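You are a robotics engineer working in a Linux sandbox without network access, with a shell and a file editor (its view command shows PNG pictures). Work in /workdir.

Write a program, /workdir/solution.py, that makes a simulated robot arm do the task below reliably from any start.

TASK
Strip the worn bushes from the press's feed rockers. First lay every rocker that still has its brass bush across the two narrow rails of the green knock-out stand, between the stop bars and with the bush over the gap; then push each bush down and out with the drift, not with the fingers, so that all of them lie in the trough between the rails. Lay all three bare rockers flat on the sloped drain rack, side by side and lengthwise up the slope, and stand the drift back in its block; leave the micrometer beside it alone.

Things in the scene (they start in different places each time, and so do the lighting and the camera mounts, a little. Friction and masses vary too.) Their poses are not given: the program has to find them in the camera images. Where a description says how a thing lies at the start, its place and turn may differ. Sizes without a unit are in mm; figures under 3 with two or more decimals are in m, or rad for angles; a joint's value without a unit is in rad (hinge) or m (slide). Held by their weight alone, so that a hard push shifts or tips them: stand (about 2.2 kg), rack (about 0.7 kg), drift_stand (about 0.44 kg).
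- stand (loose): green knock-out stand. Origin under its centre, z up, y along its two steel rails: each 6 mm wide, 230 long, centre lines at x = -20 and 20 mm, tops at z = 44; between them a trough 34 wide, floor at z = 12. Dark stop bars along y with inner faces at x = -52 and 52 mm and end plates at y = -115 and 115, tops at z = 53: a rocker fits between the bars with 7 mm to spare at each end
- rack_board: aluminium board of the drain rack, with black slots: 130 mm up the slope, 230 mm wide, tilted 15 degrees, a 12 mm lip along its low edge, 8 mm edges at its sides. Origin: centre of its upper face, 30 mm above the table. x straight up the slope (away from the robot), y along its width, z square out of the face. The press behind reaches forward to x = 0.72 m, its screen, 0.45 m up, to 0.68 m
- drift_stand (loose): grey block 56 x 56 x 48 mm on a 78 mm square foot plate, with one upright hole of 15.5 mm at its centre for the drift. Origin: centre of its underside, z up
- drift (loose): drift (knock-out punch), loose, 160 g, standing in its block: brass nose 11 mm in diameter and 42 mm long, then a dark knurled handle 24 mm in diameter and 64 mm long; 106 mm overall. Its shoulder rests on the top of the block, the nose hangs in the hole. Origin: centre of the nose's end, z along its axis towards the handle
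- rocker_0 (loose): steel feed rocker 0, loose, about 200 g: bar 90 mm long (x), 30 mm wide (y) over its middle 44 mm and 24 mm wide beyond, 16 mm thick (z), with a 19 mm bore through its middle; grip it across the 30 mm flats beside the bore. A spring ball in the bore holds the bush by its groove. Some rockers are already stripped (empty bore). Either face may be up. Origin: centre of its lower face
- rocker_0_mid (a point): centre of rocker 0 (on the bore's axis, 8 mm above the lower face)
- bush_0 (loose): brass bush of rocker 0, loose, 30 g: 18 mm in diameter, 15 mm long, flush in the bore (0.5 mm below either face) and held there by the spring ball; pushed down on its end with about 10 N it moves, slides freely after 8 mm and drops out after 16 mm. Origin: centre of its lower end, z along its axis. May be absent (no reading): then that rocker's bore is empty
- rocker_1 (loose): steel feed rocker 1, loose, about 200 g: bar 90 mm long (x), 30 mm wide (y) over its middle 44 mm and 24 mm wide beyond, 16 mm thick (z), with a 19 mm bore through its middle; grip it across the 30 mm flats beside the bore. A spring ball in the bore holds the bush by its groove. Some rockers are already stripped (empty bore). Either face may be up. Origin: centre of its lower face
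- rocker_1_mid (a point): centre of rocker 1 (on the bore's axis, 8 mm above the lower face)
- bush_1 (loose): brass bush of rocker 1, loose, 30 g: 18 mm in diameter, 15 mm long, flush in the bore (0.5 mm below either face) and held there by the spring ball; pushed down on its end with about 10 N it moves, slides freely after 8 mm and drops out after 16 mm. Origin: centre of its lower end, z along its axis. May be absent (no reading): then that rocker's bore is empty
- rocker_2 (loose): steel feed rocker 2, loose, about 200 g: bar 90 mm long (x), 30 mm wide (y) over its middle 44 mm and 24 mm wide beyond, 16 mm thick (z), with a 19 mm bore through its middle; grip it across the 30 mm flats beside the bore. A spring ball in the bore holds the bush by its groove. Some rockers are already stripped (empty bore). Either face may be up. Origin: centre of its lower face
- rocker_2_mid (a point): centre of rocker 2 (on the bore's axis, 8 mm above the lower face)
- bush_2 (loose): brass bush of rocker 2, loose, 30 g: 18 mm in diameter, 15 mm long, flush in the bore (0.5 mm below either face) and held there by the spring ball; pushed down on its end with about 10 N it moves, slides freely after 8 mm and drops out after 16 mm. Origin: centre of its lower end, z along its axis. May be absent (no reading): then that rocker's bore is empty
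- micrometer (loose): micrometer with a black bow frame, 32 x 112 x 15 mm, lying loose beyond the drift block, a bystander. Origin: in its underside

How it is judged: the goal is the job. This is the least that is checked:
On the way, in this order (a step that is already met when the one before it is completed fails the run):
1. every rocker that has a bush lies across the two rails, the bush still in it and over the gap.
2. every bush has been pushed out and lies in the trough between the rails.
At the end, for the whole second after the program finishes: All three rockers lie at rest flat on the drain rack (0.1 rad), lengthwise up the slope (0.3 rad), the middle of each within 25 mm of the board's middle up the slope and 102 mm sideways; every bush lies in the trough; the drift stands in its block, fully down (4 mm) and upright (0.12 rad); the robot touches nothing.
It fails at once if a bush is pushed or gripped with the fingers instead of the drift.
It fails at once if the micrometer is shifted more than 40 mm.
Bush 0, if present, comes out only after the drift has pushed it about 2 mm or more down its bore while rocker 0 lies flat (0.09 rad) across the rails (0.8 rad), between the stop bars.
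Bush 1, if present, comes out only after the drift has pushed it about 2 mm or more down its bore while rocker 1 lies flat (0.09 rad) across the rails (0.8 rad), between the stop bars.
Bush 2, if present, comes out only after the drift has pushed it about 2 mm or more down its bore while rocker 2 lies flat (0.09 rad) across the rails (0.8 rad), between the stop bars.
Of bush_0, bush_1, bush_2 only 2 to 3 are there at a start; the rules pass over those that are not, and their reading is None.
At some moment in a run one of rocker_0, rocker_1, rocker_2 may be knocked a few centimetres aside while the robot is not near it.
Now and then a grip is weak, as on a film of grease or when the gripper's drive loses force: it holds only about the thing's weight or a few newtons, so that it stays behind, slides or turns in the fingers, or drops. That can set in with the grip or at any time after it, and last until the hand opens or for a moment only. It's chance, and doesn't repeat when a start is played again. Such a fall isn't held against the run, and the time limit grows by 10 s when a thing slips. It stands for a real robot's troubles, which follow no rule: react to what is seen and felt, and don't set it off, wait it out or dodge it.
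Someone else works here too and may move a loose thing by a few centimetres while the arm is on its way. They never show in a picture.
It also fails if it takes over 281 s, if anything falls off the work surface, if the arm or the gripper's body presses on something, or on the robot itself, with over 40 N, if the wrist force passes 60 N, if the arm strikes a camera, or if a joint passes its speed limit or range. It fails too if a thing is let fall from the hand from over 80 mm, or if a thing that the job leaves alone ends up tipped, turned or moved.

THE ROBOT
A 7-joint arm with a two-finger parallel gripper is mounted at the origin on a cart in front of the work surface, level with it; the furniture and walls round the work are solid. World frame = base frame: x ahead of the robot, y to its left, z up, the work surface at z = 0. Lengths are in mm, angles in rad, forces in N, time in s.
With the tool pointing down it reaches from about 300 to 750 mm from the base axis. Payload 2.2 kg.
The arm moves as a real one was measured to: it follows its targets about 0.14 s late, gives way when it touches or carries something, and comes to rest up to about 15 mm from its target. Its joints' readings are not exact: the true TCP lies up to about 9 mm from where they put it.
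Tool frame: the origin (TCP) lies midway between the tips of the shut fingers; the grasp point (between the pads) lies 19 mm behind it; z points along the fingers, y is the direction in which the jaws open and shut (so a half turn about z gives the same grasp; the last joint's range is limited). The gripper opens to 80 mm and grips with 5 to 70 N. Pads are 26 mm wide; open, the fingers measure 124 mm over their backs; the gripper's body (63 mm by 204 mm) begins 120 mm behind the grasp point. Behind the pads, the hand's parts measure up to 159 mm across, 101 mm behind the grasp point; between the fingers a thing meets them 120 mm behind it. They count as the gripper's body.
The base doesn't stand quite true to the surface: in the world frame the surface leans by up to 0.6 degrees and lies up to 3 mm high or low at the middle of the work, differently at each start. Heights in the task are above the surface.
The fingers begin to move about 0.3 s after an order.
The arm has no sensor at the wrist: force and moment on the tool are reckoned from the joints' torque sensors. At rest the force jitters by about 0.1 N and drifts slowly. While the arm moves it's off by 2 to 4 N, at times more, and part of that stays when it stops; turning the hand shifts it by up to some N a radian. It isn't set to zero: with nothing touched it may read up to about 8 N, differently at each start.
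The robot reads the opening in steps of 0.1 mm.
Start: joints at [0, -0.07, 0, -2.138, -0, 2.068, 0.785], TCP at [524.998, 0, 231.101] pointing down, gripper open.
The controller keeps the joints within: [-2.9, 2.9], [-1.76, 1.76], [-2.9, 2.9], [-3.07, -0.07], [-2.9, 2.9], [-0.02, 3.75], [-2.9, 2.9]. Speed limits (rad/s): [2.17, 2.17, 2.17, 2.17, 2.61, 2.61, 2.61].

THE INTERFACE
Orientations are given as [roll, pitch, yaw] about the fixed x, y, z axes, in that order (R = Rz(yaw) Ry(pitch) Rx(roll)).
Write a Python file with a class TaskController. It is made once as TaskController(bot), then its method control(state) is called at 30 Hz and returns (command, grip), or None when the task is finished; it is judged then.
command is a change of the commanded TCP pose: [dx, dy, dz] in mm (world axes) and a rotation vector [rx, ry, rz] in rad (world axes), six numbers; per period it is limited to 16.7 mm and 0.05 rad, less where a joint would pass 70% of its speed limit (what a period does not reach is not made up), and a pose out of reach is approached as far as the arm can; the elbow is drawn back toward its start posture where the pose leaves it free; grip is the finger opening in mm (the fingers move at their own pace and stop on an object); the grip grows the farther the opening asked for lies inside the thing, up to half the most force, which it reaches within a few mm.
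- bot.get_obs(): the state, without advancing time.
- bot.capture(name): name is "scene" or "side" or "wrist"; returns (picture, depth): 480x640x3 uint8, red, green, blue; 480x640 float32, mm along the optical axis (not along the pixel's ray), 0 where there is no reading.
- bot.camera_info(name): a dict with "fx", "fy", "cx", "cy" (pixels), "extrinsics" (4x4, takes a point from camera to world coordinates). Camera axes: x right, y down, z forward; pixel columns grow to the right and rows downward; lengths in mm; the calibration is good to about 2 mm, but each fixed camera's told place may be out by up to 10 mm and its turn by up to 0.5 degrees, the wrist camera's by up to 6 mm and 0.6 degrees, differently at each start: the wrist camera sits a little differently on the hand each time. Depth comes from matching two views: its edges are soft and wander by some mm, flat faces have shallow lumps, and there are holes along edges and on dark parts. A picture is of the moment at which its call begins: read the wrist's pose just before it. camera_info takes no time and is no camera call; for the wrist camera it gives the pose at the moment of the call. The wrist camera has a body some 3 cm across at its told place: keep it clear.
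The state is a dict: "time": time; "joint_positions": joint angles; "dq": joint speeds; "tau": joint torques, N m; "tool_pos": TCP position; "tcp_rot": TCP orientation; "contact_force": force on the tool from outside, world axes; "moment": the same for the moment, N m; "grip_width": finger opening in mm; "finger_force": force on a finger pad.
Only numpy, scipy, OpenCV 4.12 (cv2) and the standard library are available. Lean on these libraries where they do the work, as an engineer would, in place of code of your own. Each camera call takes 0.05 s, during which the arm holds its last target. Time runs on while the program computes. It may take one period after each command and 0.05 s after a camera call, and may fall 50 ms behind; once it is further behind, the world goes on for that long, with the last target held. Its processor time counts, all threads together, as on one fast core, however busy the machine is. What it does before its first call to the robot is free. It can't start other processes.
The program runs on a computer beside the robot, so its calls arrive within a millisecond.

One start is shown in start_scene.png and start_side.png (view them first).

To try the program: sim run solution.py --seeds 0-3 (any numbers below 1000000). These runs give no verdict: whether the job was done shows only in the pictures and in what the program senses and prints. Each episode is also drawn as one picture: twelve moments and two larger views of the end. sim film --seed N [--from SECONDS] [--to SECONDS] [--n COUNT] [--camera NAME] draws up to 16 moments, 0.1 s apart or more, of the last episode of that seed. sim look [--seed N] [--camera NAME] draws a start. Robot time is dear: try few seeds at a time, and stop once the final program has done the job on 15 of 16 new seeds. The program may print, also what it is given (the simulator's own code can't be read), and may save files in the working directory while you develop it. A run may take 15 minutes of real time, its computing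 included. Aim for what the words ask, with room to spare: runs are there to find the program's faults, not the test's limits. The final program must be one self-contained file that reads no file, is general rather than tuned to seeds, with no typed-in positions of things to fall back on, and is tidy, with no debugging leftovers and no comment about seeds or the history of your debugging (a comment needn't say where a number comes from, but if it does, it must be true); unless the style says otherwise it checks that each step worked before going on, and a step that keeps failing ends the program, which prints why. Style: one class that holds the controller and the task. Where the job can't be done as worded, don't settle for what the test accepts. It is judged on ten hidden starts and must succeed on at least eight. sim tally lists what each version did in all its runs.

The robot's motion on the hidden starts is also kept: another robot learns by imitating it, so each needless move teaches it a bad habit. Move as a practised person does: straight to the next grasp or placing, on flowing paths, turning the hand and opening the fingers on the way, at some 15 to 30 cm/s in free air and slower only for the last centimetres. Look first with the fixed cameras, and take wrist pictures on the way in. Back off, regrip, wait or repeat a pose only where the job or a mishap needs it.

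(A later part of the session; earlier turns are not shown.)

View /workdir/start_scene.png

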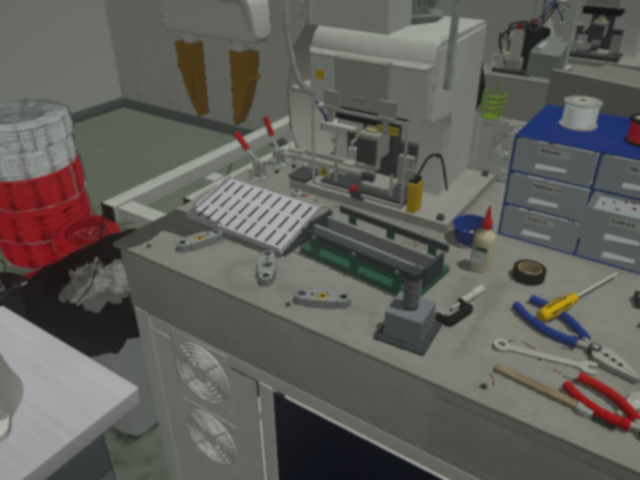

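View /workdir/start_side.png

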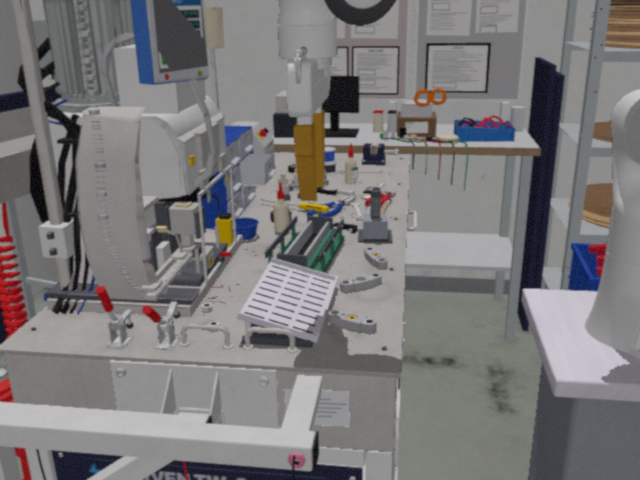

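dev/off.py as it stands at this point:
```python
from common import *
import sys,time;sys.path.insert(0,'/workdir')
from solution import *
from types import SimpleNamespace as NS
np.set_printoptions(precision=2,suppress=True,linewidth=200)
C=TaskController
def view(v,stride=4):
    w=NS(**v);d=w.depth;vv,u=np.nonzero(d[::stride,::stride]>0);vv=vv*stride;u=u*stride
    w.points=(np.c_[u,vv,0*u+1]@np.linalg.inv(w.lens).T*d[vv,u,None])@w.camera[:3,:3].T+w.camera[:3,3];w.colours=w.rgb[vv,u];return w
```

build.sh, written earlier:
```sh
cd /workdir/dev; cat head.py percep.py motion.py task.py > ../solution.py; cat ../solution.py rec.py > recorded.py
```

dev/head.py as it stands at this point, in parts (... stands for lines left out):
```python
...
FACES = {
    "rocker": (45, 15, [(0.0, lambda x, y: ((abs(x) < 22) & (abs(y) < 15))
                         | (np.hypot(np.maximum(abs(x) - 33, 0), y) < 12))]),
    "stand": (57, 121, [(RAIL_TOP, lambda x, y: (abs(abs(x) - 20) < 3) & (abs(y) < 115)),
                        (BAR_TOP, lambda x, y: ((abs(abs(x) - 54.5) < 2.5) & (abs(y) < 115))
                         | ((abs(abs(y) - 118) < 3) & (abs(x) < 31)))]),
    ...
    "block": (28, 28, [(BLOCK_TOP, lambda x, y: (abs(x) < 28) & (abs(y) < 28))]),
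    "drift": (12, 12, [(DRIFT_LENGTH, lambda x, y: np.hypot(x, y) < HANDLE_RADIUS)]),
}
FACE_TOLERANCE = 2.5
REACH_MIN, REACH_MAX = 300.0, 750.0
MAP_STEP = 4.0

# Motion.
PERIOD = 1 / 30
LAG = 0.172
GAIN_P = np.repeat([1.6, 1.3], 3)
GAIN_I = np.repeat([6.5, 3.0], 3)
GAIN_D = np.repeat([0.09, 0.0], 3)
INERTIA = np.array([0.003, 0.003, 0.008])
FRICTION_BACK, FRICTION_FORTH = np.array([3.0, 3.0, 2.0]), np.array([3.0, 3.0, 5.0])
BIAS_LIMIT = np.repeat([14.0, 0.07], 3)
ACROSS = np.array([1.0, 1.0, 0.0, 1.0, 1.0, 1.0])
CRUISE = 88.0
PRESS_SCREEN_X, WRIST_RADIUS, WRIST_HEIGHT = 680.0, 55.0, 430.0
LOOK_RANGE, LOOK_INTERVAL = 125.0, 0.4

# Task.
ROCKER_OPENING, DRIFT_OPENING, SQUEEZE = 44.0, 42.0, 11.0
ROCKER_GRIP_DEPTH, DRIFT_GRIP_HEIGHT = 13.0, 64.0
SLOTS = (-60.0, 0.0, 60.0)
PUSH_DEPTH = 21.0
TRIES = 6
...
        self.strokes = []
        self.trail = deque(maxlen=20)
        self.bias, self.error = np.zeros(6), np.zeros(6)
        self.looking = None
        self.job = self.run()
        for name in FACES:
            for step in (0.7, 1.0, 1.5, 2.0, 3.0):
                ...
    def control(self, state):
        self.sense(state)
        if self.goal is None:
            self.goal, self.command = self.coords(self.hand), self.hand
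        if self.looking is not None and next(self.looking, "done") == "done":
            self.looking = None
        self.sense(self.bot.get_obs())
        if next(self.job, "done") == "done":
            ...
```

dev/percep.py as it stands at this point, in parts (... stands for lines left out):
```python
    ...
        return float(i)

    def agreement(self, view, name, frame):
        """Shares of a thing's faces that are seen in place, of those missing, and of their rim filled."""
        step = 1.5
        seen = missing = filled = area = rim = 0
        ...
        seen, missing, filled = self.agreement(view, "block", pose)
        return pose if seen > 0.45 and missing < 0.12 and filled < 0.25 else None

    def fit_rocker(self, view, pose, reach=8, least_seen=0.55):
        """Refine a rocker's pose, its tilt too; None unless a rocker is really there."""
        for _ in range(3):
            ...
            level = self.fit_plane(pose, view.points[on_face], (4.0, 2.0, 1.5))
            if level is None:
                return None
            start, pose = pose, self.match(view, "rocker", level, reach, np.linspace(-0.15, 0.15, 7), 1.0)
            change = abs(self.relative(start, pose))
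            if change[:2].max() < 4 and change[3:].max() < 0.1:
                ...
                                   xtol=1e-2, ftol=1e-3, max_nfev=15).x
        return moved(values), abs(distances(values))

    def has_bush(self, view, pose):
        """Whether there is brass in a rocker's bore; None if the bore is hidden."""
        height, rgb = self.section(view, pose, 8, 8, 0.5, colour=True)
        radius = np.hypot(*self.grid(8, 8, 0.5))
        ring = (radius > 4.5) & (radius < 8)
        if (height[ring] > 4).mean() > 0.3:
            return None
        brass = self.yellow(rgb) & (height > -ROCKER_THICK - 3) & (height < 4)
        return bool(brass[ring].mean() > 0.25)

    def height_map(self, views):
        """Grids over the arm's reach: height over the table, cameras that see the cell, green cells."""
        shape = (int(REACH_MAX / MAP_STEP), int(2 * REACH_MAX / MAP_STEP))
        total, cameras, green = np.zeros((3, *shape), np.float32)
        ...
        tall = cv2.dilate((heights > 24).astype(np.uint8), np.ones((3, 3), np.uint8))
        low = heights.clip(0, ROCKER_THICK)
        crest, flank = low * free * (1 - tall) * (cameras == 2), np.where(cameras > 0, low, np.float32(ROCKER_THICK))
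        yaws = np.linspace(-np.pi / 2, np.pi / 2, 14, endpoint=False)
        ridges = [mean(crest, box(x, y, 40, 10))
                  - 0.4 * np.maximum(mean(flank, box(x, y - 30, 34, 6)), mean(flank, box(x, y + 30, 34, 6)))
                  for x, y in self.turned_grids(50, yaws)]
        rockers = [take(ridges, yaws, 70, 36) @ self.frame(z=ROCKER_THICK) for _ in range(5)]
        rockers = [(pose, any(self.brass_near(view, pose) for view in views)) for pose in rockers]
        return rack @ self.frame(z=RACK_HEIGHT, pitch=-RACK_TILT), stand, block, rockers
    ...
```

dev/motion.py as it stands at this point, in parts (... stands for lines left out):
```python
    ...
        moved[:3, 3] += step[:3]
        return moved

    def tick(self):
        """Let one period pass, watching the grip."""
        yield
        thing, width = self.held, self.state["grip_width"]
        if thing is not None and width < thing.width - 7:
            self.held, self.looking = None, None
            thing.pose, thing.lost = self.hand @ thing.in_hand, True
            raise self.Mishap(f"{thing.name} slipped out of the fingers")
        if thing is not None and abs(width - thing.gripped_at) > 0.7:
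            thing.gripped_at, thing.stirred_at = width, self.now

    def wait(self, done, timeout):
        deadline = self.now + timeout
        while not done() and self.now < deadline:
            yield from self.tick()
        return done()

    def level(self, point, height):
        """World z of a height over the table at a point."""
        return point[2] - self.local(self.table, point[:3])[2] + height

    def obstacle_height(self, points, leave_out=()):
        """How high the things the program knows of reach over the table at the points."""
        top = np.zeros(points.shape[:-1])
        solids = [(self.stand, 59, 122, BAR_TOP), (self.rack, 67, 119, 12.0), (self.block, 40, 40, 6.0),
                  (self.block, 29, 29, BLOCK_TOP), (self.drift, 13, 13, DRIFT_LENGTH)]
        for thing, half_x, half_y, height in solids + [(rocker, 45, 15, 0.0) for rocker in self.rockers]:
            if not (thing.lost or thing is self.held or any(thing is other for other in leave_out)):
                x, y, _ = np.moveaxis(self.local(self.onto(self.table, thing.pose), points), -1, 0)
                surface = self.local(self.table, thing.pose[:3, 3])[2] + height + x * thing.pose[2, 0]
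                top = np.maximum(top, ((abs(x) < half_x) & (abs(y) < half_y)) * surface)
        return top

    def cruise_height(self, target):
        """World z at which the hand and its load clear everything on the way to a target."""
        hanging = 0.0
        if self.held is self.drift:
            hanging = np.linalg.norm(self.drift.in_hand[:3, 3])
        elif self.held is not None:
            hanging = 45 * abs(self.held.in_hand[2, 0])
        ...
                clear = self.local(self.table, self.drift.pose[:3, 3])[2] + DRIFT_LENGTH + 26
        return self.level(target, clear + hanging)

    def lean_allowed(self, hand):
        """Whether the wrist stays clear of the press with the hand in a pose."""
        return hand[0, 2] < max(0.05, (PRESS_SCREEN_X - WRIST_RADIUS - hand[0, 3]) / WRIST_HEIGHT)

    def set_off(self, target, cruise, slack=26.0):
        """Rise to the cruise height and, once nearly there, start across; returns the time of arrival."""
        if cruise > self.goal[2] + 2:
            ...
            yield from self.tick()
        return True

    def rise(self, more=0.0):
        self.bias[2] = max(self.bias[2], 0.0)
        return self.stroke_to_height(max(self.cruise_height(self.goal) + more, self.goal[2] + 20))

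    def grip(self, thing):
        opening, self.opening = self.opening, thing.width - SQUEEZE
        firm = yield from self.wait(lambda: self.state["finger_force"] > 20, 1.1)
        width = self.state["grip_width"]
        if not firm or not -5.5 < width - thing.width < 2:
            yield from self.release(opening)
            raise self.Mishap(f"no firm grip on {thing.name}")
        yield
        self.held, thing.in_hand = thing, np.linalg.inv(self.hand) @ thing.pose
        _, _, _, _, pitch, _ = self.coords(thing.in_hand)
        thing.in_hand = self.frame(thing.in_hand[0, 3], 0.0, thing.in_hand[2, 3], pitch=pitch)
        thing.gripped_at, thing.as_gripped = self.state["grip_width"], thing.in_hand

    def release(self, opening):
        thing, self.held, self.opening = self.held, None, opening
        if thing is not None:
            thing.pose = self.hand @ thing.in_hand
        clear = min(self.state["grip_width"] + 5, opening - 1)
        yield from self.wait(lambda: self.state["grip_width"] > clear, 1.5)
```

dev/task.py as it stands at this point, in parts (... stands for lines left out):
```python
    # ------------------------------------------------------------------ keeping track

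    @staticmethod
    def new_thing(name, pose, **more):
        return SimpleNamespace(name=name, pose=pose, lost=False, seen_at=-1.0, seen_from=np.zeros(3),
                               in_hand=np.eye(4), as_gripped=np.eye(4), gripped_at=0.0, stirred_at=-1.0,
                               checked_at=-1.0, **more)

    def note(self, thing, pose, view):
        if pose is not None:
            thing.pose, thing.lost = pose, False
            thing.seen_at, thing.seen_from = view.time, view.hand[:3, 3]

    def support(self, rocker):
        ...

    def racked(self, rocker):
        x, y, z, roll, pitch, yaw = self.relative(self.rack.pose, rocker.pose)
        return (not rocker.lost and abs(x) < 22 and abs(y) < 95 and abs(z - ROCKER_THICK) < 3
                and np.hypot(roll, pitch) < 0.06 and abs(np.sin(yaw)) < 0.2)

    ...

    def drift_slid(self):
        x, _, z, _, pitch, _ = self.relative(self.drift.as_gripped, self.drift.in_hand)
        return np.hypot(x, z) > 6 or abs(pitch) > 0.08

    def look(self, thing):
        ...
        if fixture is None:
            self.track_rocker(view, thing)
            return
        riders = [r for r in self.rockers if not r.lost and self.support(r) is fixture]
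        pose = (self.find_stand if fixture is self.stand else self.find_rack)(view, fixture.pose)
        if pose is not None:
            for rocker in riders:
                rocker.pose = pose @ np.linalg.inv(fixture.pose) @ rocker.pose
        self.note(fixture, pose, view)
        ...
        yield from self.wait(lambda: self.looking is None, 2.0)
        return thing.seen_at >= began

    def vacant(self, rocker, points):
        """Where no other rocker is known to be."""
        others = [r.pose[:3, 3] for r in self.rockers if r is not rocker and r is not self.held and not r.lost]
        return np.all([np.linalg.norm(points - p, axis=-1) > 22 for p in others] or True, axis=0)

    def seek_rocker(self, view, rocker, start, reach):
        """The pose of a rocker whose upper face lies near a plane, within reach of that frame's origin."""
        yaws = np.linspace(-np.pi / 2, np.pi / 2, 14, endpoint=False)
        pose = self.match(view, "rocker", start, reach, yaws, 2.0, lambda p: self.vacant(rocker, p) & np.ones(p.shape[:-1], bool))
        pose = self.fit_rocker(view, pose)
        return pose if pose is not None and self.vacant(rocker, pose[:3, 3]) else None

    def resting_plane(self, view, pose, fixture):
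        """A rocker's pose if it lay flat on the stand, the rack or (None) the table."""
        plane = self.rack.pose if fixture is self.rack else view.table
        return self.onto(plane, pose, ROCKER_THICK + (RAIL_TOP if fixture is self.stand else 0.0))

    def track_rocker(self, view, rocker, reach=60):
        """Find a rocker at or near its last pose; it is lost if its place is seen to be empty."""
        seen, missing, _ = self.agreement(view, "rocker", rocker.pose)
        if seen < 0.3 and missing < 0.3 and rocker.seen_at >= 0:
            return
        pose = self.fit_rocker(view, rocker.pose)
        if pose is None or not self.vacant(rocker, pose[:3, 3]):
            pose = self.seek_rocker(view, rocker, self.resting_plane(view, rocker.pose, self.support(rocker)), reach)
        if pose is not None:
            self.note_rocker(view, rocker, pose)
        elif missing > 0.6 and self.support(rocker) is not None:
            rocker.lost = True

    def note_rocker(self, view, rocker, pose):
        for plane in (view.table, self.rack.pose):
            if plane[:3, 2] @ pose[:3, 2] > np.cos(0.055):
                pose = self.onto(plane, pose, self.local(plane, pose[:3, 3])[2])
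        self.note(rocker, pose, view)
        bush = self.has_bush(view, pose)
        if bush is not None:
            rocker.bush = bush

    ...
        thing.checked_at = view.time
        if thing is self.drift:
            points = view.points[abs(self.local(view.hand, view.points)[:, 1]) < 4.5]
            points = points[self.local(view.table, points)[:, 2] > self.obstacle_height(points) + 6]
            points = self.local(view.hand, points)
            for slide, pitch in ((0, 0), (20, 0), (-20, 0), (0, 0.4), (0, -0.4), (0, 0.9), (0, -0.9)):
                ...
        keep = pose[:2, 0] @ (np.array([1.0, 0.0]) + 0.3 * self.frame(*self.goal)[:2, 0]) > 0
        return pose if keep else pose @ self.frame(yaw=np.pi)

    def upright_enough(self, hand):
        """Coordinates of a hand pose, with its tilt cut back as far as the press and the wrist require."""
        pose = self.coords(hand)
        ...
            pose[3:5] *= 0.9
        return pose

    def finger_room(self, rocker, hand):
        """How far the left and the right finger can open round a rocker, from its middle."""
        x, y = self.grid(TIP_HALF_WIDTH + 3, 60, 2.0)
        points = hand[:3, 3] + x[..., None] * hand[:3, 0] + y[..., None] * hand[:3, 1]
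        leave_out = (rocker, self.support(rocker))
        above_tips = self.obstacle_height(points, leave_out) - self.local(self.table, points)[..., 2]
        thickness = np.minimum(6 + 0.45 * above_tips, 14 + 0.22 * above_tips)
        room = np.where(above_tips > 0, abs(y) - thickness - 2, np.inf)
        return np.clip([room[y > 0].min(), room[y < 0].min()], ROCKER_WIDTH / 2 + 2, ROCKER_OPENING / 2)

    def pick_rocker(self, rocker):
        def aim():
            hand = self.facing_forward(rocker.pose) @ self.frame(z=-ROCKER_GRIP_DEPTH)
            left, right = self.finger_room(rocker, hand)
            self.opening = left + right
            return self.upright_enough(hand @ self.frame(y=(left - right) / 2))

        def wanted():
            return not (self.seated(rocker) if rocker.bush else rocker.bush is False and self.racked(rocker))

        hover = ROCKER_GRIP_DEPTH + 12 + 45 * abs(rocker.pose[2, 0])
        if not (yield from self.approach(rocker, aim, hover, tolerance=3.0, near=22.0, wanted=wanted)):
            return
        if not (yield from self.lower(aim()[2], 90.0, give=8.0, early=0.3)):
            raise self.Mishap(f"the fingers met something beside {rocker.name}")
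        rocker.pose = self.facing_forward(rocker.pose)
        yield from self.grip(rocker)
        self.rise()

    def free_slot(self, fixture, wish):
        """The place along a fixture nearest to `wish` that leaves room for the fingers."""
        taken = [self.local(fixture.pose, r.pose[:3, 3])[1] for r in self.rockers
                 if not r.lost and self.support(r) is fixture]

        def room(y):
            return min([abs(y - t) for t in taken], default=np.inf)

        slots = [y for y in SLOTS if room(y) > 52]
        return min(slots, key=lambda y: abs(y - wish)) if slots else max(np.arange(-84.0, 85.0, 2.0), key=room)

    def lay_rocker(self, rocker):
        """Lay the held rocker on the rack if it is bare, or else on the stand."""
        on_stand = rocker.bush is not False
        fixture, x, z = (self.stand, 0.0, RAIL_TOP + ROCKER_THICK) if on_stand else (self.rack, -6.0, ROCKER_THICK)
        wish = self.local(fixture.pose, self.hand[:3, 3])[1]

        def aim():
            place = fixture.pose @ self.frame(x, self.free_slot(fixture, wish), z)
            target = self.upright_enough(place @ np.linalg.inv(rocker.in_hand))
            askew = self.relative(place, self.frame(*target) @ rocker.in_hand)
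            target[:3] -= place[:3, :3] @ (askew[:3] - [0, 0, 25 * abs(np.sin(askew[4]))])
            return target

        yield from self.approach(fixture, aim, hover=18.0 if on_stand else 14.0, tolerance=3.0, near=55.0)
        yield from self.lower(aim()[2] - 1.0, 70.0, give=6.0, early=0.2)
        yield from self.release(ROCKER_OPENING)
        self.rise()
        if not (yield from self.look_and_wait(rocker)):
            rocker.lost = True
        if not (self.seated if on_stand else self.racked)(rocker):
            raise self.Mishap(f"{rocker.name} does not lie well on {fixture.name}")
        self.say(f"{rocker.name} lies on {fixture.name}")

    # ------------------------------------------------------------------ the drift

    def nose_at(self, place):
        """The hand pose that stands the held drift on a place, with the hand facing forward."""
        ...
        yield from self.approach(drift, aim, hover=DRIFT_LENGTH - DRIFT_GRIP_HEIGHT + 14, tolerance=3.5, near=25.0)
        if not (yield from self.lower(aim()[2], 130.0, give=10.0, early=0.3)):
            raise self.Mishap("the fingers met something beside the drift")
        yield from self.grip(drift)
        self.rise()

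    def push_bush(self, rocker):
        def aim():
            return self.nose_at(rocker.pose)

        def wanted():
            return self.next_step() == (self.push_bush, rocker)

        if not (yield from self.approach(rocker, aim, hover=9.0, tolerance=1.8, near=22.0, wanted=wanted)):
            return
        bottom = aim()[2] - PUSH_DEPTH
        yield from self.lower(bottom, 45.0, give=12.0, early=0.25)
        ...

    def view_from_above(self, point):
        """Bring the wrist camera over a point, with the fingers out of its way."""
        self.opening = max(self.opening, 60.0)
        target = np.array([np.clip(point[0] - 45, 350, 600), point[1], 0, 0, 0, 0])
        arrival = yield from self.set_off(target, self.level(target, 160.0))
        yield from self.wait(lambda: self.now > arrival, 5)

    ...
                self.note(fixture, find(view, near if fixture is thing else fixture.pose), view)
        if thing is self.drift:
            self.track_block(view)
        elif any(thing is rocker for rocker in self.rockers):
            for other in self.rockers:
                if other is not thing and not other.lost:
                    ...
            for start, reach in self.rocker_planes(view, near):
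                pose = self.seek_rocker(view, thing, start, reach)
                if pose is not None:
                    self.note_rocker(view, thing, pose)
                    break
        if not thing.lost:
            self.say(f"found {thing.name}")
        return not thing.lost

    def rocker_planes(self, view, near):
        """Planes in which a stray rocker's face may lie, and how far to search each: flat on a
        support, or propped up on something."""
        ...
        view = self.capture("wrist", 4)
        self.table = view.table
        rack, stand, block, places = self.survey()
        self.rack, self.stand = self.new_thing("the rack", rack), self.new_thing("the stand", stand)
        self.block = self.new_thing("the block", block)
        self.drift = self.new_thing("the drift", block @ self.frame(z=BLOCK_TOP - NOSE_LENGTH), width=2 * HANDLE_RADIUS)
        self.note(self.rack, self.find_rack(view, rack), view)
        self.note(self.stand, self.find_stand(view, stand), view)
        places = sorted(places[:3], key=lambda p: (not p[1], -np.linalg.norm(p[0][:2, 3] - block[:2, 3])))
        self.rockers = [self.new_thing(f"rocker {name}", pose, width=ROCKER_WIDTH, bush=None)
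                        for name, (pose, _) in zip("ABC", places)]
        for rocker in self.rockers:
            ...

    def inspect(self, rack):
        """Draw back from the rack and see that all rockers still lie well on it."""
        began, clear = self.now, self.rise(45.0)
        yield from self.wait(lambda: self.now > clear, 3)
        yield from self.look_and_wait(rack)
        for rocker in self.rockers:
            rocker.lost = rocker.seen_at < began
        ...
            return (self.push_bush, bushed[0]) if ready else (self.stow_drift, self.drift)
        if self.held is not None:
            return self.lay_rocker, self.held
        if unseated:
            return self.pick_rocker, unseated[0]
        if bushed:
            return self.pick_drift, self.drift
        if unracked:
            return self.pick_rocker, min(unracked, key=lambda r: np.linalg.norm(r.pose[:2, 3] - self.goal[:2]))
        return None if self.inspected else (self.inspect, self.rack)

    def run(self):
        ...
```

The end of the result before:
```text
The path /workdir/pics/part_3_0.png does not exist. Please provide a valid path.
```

View /workdir/pics/part_1_3.png

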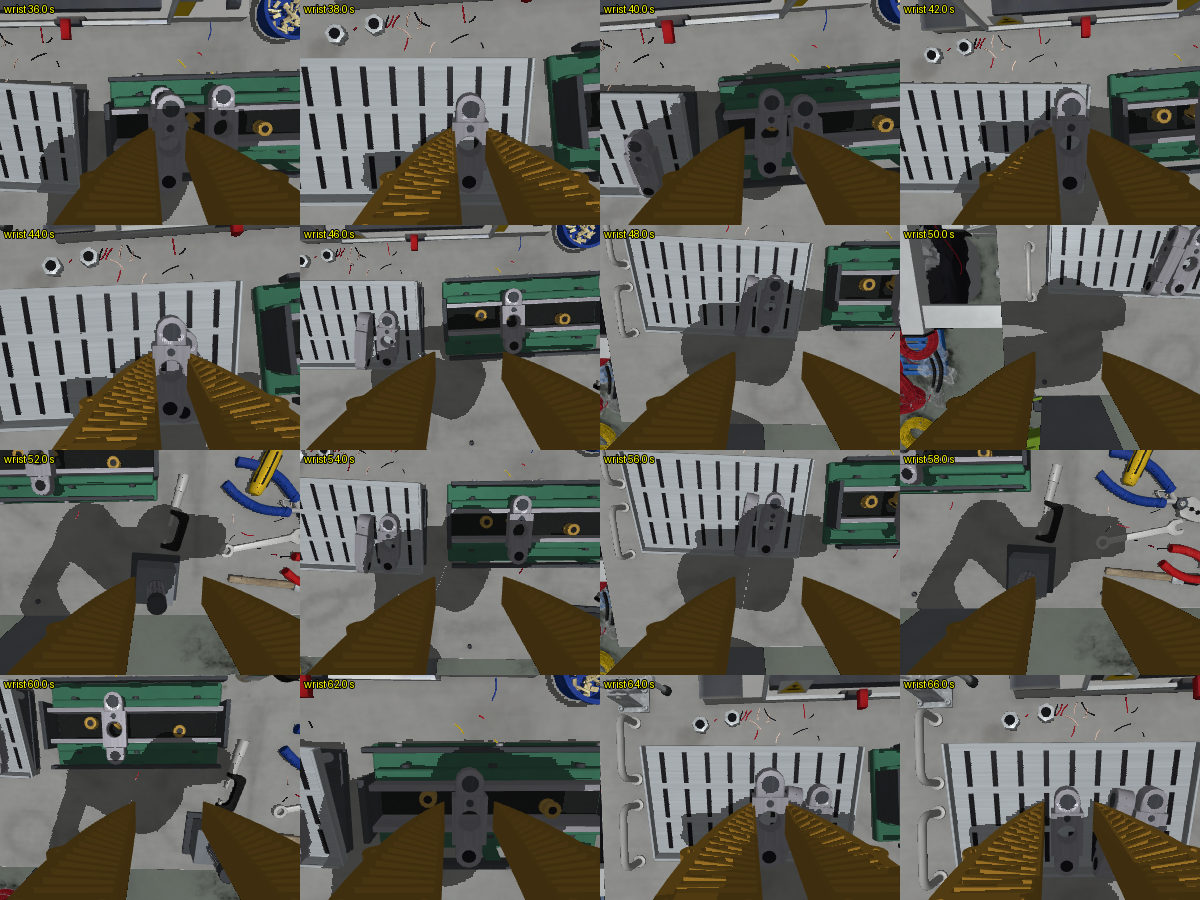

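```bash
cd /workdir/dev; python3 - <<'E'
def sub(s,a,b,n=1):
    assert s.count(a)>=1,a
    return s.replace(a,b)
def cut(s,a,b,new):
    i=s.index(a);j=s.index(b,i) if b else len(s);return s[:i]+new+s[j:]
s=open('head.py').read()
s=sub(s,"PRESS_SCREEN_X, WRIST_RADIUS, WRIST_HEIGHT = 680.0, 55.0, 430.0","""# Outermost points of the gripper's body, the camera and the wrist, and the x at which each would meet the press.
HULL = np.array([[x, y, z] for x in (-32, 32) for y in (-102, 102) for z in (139, 210)] + [[90, 17, 185]]
                + [[x, y, 430] for x, y in ((48, 0), (34, 34), (0, 48), (0, -48), (34, -34))], float)
HULL_LIMIT = np.where(HULL[:, 2] < 400, 714.0, 678.0)
FIRM_FORCE, BUMP_FORCE = 14.0, 24.0""")
s=sub(s,"SLOTS = (-60.0, 0.0, 60.0)","SLOTS = (-65.0, 0.0, 65.0)")
s=sub(s,'''    "stand": (57''','''    "rocker on edge": (40, 8, [(0.0, lambda x, y: (abs(x) < 39) & (abs(y) < 8))]),
    "stand": (57''')
s=sub(s,"        self.looking = None\n        self.job","        self.resting_force, self.weak_periods = None, 0\n        self.looking = None\n        self.job")
s=sub(s,"self.coords(self.hand), self.hand\n","self.coords(self.hand), self.hand\n            self.resting_force = np.array(state[\"contact_force\"])\n")
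open('head.py','w').write(s)

s=open('percep.py').read()
s=cut(s,"    def has_bush","    def height_map",'''    def has_bush(self, view, pose):
        """True if there is brass in a rocker's bore, False if it is seen to be empty, else None."""
        height, rgb = self.section(view, pose, 8, 8, 0.5, colour=True)
        radius = np.hypot(*self.grid(8, 8, 0.5))
        ring = (radius > 4.5) & (radius < 8)
        if (height[ring] > 4).mean() > 0.3:
            return None
        if (self.yellow(rgb) & (height > -ROCKER_THICK - 3) & (height < 4))[ring].mean() > 0.3:
            return True
        return False if (height[radius < 8] < -4).mean() > 0.4 else None

''')
s=sub(s,"def fit_rocker(self, view, pose, reach=8, least_seen=0.55):","def fit_rocker(self, view, pose, least_seen):")
s=sub(s,"level, reach, np.linspace(-0.15","level, 8, np.linspace(-0.15")
s=sub(s,'''"""Shares of a thing's faces that are seen in place, of those missing, and of their rim filled."""''','''"""The share of a thing's faces that is seen in place, the share of their visible part that
        is missing, and the share of their visible rim that is filled."""''')
open('percep.py','w').write(s)

s=open('motion.py').read()
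s=cut(s,"    def tick","    def wait",'''    def tick(self):
        """Let one period pass, watching the grip and the force on the hand."""
        yield
        thing, width = self.held, self.state["grip_width"]
        weak = thing is not None and self.state["finger_force"] < FIRM_FORCE
        self.weak_periods = self.weak_periods + 1 if weak else 0
        if thing is not None and width < thing.width - 7:
            self.held, self.looking = None, None
            thing.pose, thing.lost = self.hand @ thing.in_hand, True
            raise self.Mishap(f"{thing.name} slipped out of the fingers")
        if thing is not None and abs(width - thing.gripped_at) > 0.7:
            thing.gripped_at, thing.stirred_at = width, self.now
        push = self.state["contact_force"] - self.resting_force
        self.resting_force += push * PERIOD / 2
        if np.linalg.norm(push) > BUMP_FORCE:
            self.goal, self.strokes, self.bias = self.coords(self.hand), [], np.zeros(6)
            self.trail.clear()
            clear = self.stroke(np.r_[12 * push / np.linalg.norm(push), 0, 0, 0])
            while self.now < clear:
                yield
            raise self.Mishap("the hand bumped into something")

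''')
s=sub(s,'''        solids = [(self.stand, 59, 122, BAR_TOP), (self.rack, 67, 119, 12.0), (self.block, 40, 40, 6.0),
                  (self.block, 29, 29, BLOCK_TOP), (self.drift, 13, 13, DRIFT_LENGTH)]
        for thing, half_x, half_y, height in solids + [(rocker, 45, 15, 0.0) for rocker in self.rockers]:
            if not (thing.lost or thing is self.held or any(thing is other for other in leave_out)):
                x, y, _ = np.moveaxis(self.local(self.onto(self.table, thing.pose), points), -1, 0)
                surface = self.local(self.table, thing.pose[:3, 3])[2] + height + x * thing.pose[2, 0]
                top = np.maximum(top, ((abs(x) < half_x) & (abs(y) < half_y)) * surface)
        return top
''','''        for thing in things:
            if not thing.lost and thing is not self.held:
                x, y, _ = np.moveaxis(self.local(self.onto(self.table, thing.pose), points), -1, 0)
                base = self.local(self.table, thing.pose[:3, 3])[2] + x * thing.pose[2, 0] + y * thing.pose[2, 1]
                for x_from, x_to, y_from, y_to, height in SOLIDS[thing.kind]:
                    inside = (x > x_from) & (x < x_to) & (abs(y) >= y_from) & (abs(y) < y_to)
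                    top = np.maximum(top, inside * (base + height))
        return top
''').replace("def obstacle_height(self, points, leave_out=()):\n        \"\"\"How high the things the program knows of reach","def obstacle_height(self, points, things):\n        \"\"\"How high the given things reach")
s=cut(s,"    def lean_allowed","    def set_off",'''    def clear_of_press(self, hand):
        """Coordinates of a hand pose, tipped back about the fingertips as far as the press requires."""
        for tip in np.arange(0.0, 0.9, 0.02):
            pose = self.displaced(hand, np.array([0, 0, 0, 0, -tip, 0]))
            if (HULL @ pose[0, :3] + pose[0, 3] < HULL_LIMIT).all() and pose[2, 2] > np.cos(0.7):
                return self.coords(pose)
        raise self.Mishap("the hand cannot get there")

''')
s=cut(s,"    def grip(","    def release",'''    def grip(self, thing):
        """Close the fingers; whether they hold the thing firmly."""
        self.opening = thing.width - SQUEEZE
        firm = yield from self.wait(lambda: self.state["finger_force"] > 1.5 * FIRM_FORCE, 1.0)
        yield
        width = self.state["grip_width"]
        if not -5.5 < width - thing.width < 2:
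            yield from self.release(width + 14)
            raise self.Mishap(f"the fingers did not close on {thing.name}")
        x, _, z, _, pitch, _ = self.relative(self.hand, thing.pose)
        thing.in_hand = thing.as_gripped = self.frame(x, 0.0, z, pitch=pitch)
        self.held, thing.gripped_at = thing, width
        return firm

    def take(self, thing):
        """Grip a thing and lift it. If the grip weakens on the way up, set it back and grip again."""
        start, pose = self.goal[2], thing.pose
        for _ in range(3):
            if (yield from self.grip(thing)):
                self.rise()
                yield from self.wait(lambda: self.weak_periods > 1 or self.goal[2] - self.reference()[2] < 26, 3)
                if self.weak_periods <= 1:
                    return
                self.halt()
                yield from self.lower(start, 200.0, give=12.0, early=0.3)
            self.say(f"weak grip on {thing.name}")
            yield from self.release(thing.width + 8)
            thing.pose, thing.stirred_at = pose, self.now
            self.stroke_to_height(start)
        raise self.Mishap(f"no firm grip on {thing.name}")

''')
open('motion.py','w').write(s)

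s=open('head.py').read()
s=sub(s,"FACE_TOLERANCE = 2.5\n",'''FACE_TOLERANCE = 2.5
# The room things take up, as boxes in their frames: x from, x to, |y| from, |y| to, top.
SOLIDS = {
    "rocker": [(-22, 22, 0, 15, 0), (-45, 45, 0, 12, 0)],
    "stand": [(-59, 59, 0, 116, RAIL_TOP), (-58, -52, 0, 116, BAR_TOP), (52, 58, 0, 116, BAR_TOP),
              (-32, 32, 115, 122, BAR_TOP)],
    "rack": [(-64, 64, 0, 117, 0), (-65, -60, 0, 117, 12), (-64, 64, 113, 118, 8)],
    "block": [(-40, 40, 0, 40, 6), (-29, 29, 0, 29, BLOCK_TOP)],
    "drift": [(-13, 13, 0, 13, DRIFT_LENGTH)],
}
''')
open('head.py','w').write(s)

s=open('task.py').read()
s=sub(s,'''    def new_thing(name, pose, **more):
        return SimpleNamespace(name=name, pose=pose,''','''    def new_thing(kind, pose, name=None, **more):
        return SimpleNamespace(kind=kind, name=name or f"the {kind}", pose=pose,''')
s=s.replace('self.new_thing("the ','self.new_thing("').replace('self.new_thing(f"rocker {name}", pose, width=ROCKER_WIDTH, bush=None)','self.new_thing("rocker", pose, f"rocker {name}", width=ROCKER_WIDTH, bush=None, stuck=False)')
s=sub(s,"abs(x) < 22 and abs(y) < 95","abs(x) < 23 and abs(y) < 96")
s=sub(s,'''        if pose is not None:
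            for rocker in riders:
''','''        if pose is not None and np.linalg.norm(pose[:2, 3] - fixture.pose[:2, 3]) > 14:
            for rocker in riders:
''')
s=cut(s,"    def vacant","    def resting_plane",'''    def vacant(self, rocker, points):
        """Where no other rocker is known to be."""
        free = np.ones(points.shape[:-1], bool)
        for other in self.rockers:
            if other is not rocker and other is not self.held and not other.lost:
                free &= np.linalg.norm(points - other.pose[:3, 3], axis=-1) > 20
        return free

    def seek_rocker(self, view, rocker, start, reach):
        """The pose of a rocker whose upper face lies near a plane, within reach of that frame's origin."""
        pose = self.match(view, "rocker", start, reach, ANY_YAW, 2.0, lambda p: self.vacant(rocker, p))
        pose = self.fit_rocker(view, pose, least_seen=0.45)
        if pose is not None and self.vacant(rocker, pose[:3, 3]) and self.has_bush(view, pose) is not None:
            return pose
        return None

''')
s=cut(s,"        seen, missing, _ = self.agreement(view, \"rocker\", rocker.pose)","    def note_rocker",'''        seen, missing, _ = self.agreement(view, "rocker", rocker.pose)
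        if seen < 0.25 and missing < 0.5 and rocker.seen_at >= 0:
            return
        pose = self.fit_rocker(view, rocker.pose, least_seen=0.3 if rocker.seen_at >= 0 else 0.6)
        if pose is None or not self.vacant(rocker, pose[:3, 3]):
            pose = self.seek_rocker(view, rocker, self.resting_plane(view, rocker.pose, self.support(rocker)), reach)
        if pose is not None:
            self.note_rocker(view, rocker, pose)
        elif missing > 0.6 and self.support(rocker) is not None:
            height = self.section(view, rocker.pose, 40, 10, 2.0)
            rocker.lost = (height < -5).mean() > 0.3

''')
s=sub(s,"        self.note(rocker, pose, view)\n        bush","        self.note(rocker, pose, view)\n        rocker.on_edge = False\n        bush").replace("bush=None, stuck=False)","bush=None,\n                                       stuck=False, on_edge=False)")
s=sub(s,"points = points[self.local(view.table, points)[:, 2] > self.obstacle_height(points) + 6]","below = self.obstacle_height(points, (self.stand, self.rack, self.block, *self.rockers))\n            points = points[self.local(view.table, points)[:, 2] > below + 6]")
s=cut(s,"    def upright_enough","    def free_slot",'''    def finger_room(self, rocker, hand):
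        """The room to spare for the left and the right finger beside a rocker's flats.
        Other rockers count for less, because the tapered fingers part them."""
        x, y = self.grid(TIP_HALF_WIDTH, 60, 1.5)
        points = hand[:3, 3] + x[..., None] * hand[:3, 0] + y[..., None] * hand[:3, 1]
        tips = self.local(self.table, points)[..., 2]
        room = np.full(y.shape, np.inf)
        for things, share in (((self.stand, self.rack, self.block, self.drift), 1.0),
                              ([r for r in self.rockers if r is not rocker], 0.45)):
            above = self.obstacle_height(points, things) - tips
            thickness = np.minimum(2.5 + 0.45 * above, 12 + 0.22 * above) * share
            room = np.minimum(room, np.where((above > 1.5) & (abs(y) > 13), abs(y) - thickness, np.inf))
        return np.array([room[y > 0].min(), room[y < 0].min()]) - ROCKER_WIDTH / 2

    def grasp_frame(self, rocker):
        return self.facing_forward(rocker.pose) @ self.frame(z=-ROCKER_GRIP_DEPTH)

    def hemmed_in(self, rocker):
        return rocker.stuck or rocker.on_edge or self.finger_room(rocker, self.grasp_frame(rocker)).min() < -1.0

    def pick_rocker(self, rocker):
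        def aim():
            hand = self.grasp_frame(rocker)
            left, right = np.clip(0.6 * self.finger_room(rocker, hand), 1.2, (ROCKER_OPENING - ROCKER_WIDTH) / 2)
            self.opening = ROCKER_WIDTH + left + right
            return self.clear_of_press(hand @ self.frame(y=(left - right) / 2))

        def wanted():
            in_place = self.seated(rocker) if rocker.bush else rocker.bush is False and self.racked(rocker)
            return not in_place and (rocker.seen_at < 0 or not self.hemmed_in(rocker))

        hover = ROCKER_GRIP_DEPTH + 12 + 45 * abs(rocker.pose[2, 0])
        tolerance = np.clip(0.5 * self.finger_room(rocker, self.grasp_frame(rocker)).min(), 1.0, 3.5)
        if not (yield from self.approach(rocker, aim, hover, tolerance, near=22.0, wanted=wanted)):
            return
        if not (yield from self.lower(aim()[2], 90.0, give=8.0, early=0.3)):
            rocker.stuck = True
            raise self.Mishap(f"the fingers met something beside {rocker.name}")
        rocker.pose = self.facing_forward(rocker.pose)
        yield from self.take(rocker)

    def drag_rocker(self, rocker):
        """Draw a rocker away from what hems it in, or tip one that lies on edge, with the shut
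        fingertips pressed on its steel. They press beside the bore unless it is known to be empty."""
        pose = self.facing_forward(rocker.pose)
        left, right = self.finger_room(rocker, self.grasp_frame(rocker))
        side = 1.0 if left > right else -1.0
        in_middle = self.support(rocker) is self.stand and rocker.bush is False
        ends = [pose @ self.frame(x, side * 35) for x in (0.0,) * in_middle or (-31.0, 31.0)]
        things = (self.stand, self.rack, self.block, self.drift, *(r for r in self.rockers if r is not rocker))
        ahead = min(ends, key=lambda end: self.obstacle_height(end[None, :3, 3], things)[0] + 0.01 * end[0, 3])
        press = ahead @ self.frame(y=-side * 35)
        target = self.clear_of_press(press)
        self.opening = 0.0
        arrival = yield from self.set_off(target, self.cruise_height(target))
        yield from self.wait(lambda: self.now > arrival - 0.2, 5)
        clear = self.stroke_to_height(target[2] + 10, 180.0)
        yield from self.wait(lambda: self.now > clear - 0.2, 3)
        yield from self.lower(target[2] - 2.5, 50.0, give=5.0)
        done = self.stroke(np.r_[side * (22 if in_middle else 45) * pose[:3, 1], 0, 0, 0], 60.0)
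        yield from self.wait(lambda: self.now > done + LAG, 3)
        rocker.stuck, rocker.lost = False, True
        self.say(f"drew {rocker.name} clear")

''')
s=sub(s,'''for r in self.rockers
                 if not r.lost and self.support(r) is fixture]

        def room''','''for r in self.rockers if self.support(r) is fixture]

        def room''')
s=cut(s,"        taken = [self.local(fixture.pose","    def lay_rocker",'''        ends = [self.local(fixture.pose, r.pose[:3, 3] + np.outer([-33, 33], r.pose[:3, 0]))[:, 1]
                for r in self.rockers if self.support(r) is fixture]

        def room(y):
            return min([max(e.min() - y, y - e.max()) for e in ends], default=np.inf)

        slots = [y for y in SLOTS if room(y) > 50]
        if not slots:
            places = np.arange(-80.0, 81.0, 4.0)
            return max(places, key=lambda y: min(room(y), 58) - 0.01 * abs(y - wish))
        return min(slots, key=lambda y: abs(y - wish))

''')
s=sub(s,"(self.rack, -6.0, ROCKER_THICK)","(self.rack, -11.0, ROCKER_THICK)").replace("self.upright_enough(","self.clear_of_press(")
s=sub(s,'''        yield from self.approach(fixture, aim, hover=18.0 if on_stand else 14.0, tolerance=3.0, near=55.0)
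''','''        def wanted():
            return self.next_step() == (self.lay_rocker, rocker)

        if not (yield from self.approach(fixture, aim, hover=18.0, tolerance=3.0, near=55.0, wanted=wanted)):
            return
''')
s=sub(s,"        yield from self.grip(drift)\n        self.rise()\n","        yield from self.take(drift)\n")
s=sub(s,"        return np.hypot(x, z) > 6 or abs(pitch) > 0.08","        return np.hypot(x, z) > 6 or abs(pitch) > 0.08 or self.weak_periods > 2")
s=sub(s,'''        self.opening = max(self.opening, 60.0)
        target = np.array([np.clip(point[0] - 45, 350, 600)''','''        target = np.array([np.clip(point[0] - (45 if self.held is None else 75), 350, 600)''')
s=sub(s,'''        elif any(thing is rocker for rocker in self.rockers):''','''        elif thing.kind == "rocker":''')
s=sub(s,'''                    self.note_rocker(view, thing, pose)
                    break
''','''                    self.note_rocker(view, thing, pose)
                    break
            else:
                self.seek_on_edge(view, thing, near)
''')
s=sub(s,"    def rocker_planes",'''    def seek_on_edge(self, view, rocker, near):
        for fixture in (None, self.stand, self.rack):
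            start = self.resting_plane(view, near, fixture) @ self.frame(z=ROCKER_WIDTH - ROCKER_THICK - 1.5)
            pose = self.match(view, "rocker on edge", start, 120, ANY_YAW, 2.0, lambda p: self.vacant(rocker, p))
            pose = self.match(view, "rocker on edge", pose, 4, np.linspace(-0.15, 0.15, 7), 1.0)
            seen, missing, filled = self.agreement(view, "rocker on edge", pose)
            walls = self.section(view, pose, 36, 20, 2.0)
            if seen > 0.75 and missing < 0.15 and filled < 0.1 and not (walls > 4).any():
                self.note(rocker, pose, view)
                rocker.on_edge = True
                return

    def rocker_planes''')
s=cut(s,"        began, clear = self.now, self.rise(45.0)","        yield from self.look_and_wait(rack)",'''        began, self.inspected = self.now, False
        yield from self.view_from_above(rack.pose[:3, 3])
''')
s=cut(s,"        if lost:\n","        if self.held is self.drift:\n            ready",'''        elif self.held is not self.drift:
            bound_for = self.rack if self.held.bush is False else self.stand
            lost += [r for r in self.rockers if r.lost and self.support(r) is bound_for]
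        if lost:
            return self.search, lost[0]
''')
s=cut(s,"        if unseated:\n            return self.pick_rocker","        return None if self.inspected",'''        if bushed and not unseated:
            return self.pick_drift, self.drift
        if unseated or unracked:
            nearest = sorted(unracked, key=lambda r: np.linalg.norm(r.pose[:2, 3] - self.goal[:2]))
            rocker = (unseated or nearest)[0]
            return self.drag_rocker if rocker.seen_at >= 0 and self.hemmed_in(rocker) else self.pick_rocker, rocker
''')
s=sub(s,"self.level(target, 160.0)","self.level(target, 150.0 + (DRIFT_GRIP_HEIGHT if self.held is self.drift else 0))")
open('task.py','w').write(s)
s=open('head.py').read();s=sub(s,"MAP_STEP = 4.0\n","MAP_STEP = 4.0\nANY_YAW = np.linspace(-np.pi / 2, np.pi / 2, 14, endpoint=False)\n");open('head.py','w').write(s)
s=open('percep.py').read();s=sub(s,"        yaws = np.linspace(-np.pi / 2, np.pi / 2, 14, endpoint=False)\n","").replace("self.turned_grids(50, yaws)","self.turned_grids(50, ANY_YAW)").replace("take(ridges, yaws,","take(ridges, ANY_YAW,");open('percep.py','w').write(s)
s=open('motion.py').read();s=sub(s,"def rise(self, more=0.0)","def rise(self)").replace("self.cruise_height(self.goal) + more","self.cruise_height(self.goal)");open('motion.py','w').write(s)
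E
cat > rec.py <<'E'


_Base = TaskController
import pickle, os, time as _t, traceback
class TaskController(_Base):
    def __init__(s, bot):
        s.L=[];s.nv=0;s.N=[];s.msgs=[];s.k=0
        while True:
            try: os.mkdir(f'data/run{s.k}');break
            except FileExistsError: s.k+=1
        print('log',s.k)
        super().__init__(bot)
    def capture(s,name,stride):
        v=super().capture(name,stride)
        pickle.dump(dict(name=name,rgb=v.rgb,depth=v.depth,lens=v.lens,camera=v.camera,hand=v.hand,time=v.time,table=v.table,width=s.state['grip_width'],
            held=None if s.held is None else (s.held.name,s.held.in_hand.copy()),
            things={t.name:t.pose.copy() for t in [s.stand,s.rack,s.block,s.drift]+s.rockers if t is not None}),open(f'data/run{s.k}/v{s.nv:03d}.pkl','wb'));s.nv+=1
        return v
    def note(s,thing,pose,view):
        s.N.append((view.time,thing.name,None if pose is None else s.coords(pose)));super().note(thing,pose,view)
    def say(s,t):
        s.msgs.append((s.now,t));super().say(t)
    def inject(s,r): return r
    def control(s,st):
        t=_t.process_time()
        try: r=super().control(st)
        except Exception:
            print(traceback.format_exc());r=None
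        if st['time']>140 or s.nv>150: r=None
        if r is not None:
            r=s.inject(r)
            s.L.append(dict(s.state,ref=s.reference(),goal=s.goal.copy(),err=s.error.copy(),bias=s.bias.copy(),open=r[1],cpu=_t.process_time()-t,held=s.held and s.held.name,pose=s.coords(s.hand),cmd=s.command.copy()))
        if r is None or len(s.L)>=10:
            with open(f'data/run{s.k}/log.pkl','ab') as f: pickle.dump((s.L,s.N,s.msgs),f)
            s.L,s.N,s.msgs=[],[],[]
        return r
E
cat >> common.py <<'E'
_old=run
def run(k):
    import glob,os
    if int(k)<4: return _old(k)
    L,N,M=[],[],[];f=open(f'/workdir/data/run{k}/log.pkl','rb')
    while True:
        try: a,b,c=pickle.load(f)
        except EOFError: break
        L+=a;N+=b;M+=c
    return L,[pickle.load(open(f,'rb')) for f in sorted(glob.glob(f'/workdir/data/run{k}/v*.pkl'))],N,M
E
mkdir -p ../data/run{0,1,2,3}; sh build.sh; cat > replay.py <<'E'
from off import *
def setup(v):
    c=C(None);T=v['things'];c.table=v['table'];c.now=v['time'];c.hand=v['hand'];c.goal=c.coords(c.hand)
    c.stand,c.rack,c.block=[c.new_thing(k,T['the '+k]) for k in('stand','rack','block')];c.drift=c.new_thing('drift',T['the drift'],width=24)
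    c.rockers=[c.new_thing('rocker',T[n],n,width=30,bush=None,stuck=False,on_edge=False) for n in T if n.startswith('rocker')]
    for t in c.rockers+[c.drift]:
        t.seen_at=0
        if v['held'] and v['held'][0]==t.name: c.held=t;t.in_hand=v['held'][1]
    c.capture=lambda n,s:view(v,s);return c
D=np.array([1,1,1,57.3,57.3,57.3])
if __name__=='__main__':
    V=run(2)[1]
    for i in(45,46,50,53,63,64,66):
        c=setup(V[i]);list(c.look(c.rack));print(i,[(r.name,r.lost,r.seen_at>0,r.bush,c.coords(r.pose)[[0,1,5]]*D[[0,1,5]],c.finger_room(r,c.grasp_frame(r))) for r in c.rockers if r is not c.held])
    for i in(3,5,20,41,47,56,64,66):
        c=setup(V[i]);x=c.new_thing('rocker',c.hand.copy(),'X',width=30,bush=None,stuck=False,on_edge=False);x.lost=True;c.rockers.append(x);t=time.process_time();print(i,c.recognise(x,x.pose),x.on_edge,c.coords(x.pose),time.process_time()-t)
E
OPENBLAS_NUM_THREADS=1 python3 replay.py
```

```text
45 [('rocker B', False, False, None, array([ 591.14, -277.9 ,    3.69]), array([inf, inf])), ('rocker C', False, True, False, array([583.32, -93.37,   2.66]), array([  inf, 30.59]))]
46 [('rocker B', False, False, None, array([ 591.14, -277.9 ,    3.69]), array([inf, inf])), ('rocker C', False, False, None, array([583.36, -93.78,   2.38]), array([  inf, 24.61]))]
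50 [('rocker A', False, True, False, array([553.34,  12.77,  84.69]), array([-6.74,   inf])), ('rocker C', False, False, None, array([585.02, -87.44,   2.48]), array([  inf, 31.99]))]
53 [('rocker A', False, True, False, array([554.8 ,  13.76,  83.54]), array([-6.89,   inf])), ('rocker B', False, True, False, array([581.86, -39.61,  16.18]), array([14.16, 17.14])), ('rocker C', False, True, False, array([584.95, -91.66,   3.5 ]), array([17.14, 27.8 ]))]
63 [('rocker A', False, True, False, array([583.7 ,  38.68,   4.5 ]), array([28.25,   inf])), ('rocker B', False, True, None, array([584.72, -42.42,   6.79]), array([inf, 14.])), ('rocker C', False, True, False, array([584.96, -90.82,   1.43]), array([14.27, 29.41]))]
64 [('rocker A', False, True, False, array([583.6 ,  38.68,   4.04]), array([28.25,   inf])), ('rocker B', False, True, None, array([584.61, -42.14,   6.5 ]), array([  inf, 14.19])), ('rocker C', False, True, False, array([585.01, -91.1 ,   1.79]), array([15.58, 29.26]))]
66 [('rocker A', False, True, False, array([582.99,  36.33,   3.88]), array([29.87,   inf])), ('rocker B', False, True, False, array([584.12, -44.68,   5.76]), array([  inf, 14.15])), ('rocker C', False, True, False, array([584.  , -92.87,  -0.2 ]), array([14.11, 27.8 ]))]
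3 False False [525.17   0.   230.78  -0.     0.     0.  ] 0.92700125
5 False False [493.19  50.99 120.49  -0.     0.01  -0.07] 1.1116038350000004
20 False False [ 488.75 -271.03   90.8    -0.01    0.02    0.08] 1.5903134659999996
41 False False [598.26 -90.98  34.71  -0.01  -0.26   0.05] 0.9232126190000001
47 False False [597.21 -24.8   34.69  -0.01  -0.26   0.05] 0.667283437
56 False False [597.27 -36.23  35.12  -0.01  -0.26   0.05] 0.6549606729999997
64 False False [598.2   40.55 139.39  -0.01  -0.26   0.  ] 0.8961010579999993
66 False False [539.11 -42.15 176.32  -0.01   0.01  -0.  ] 0.854625647999999
```

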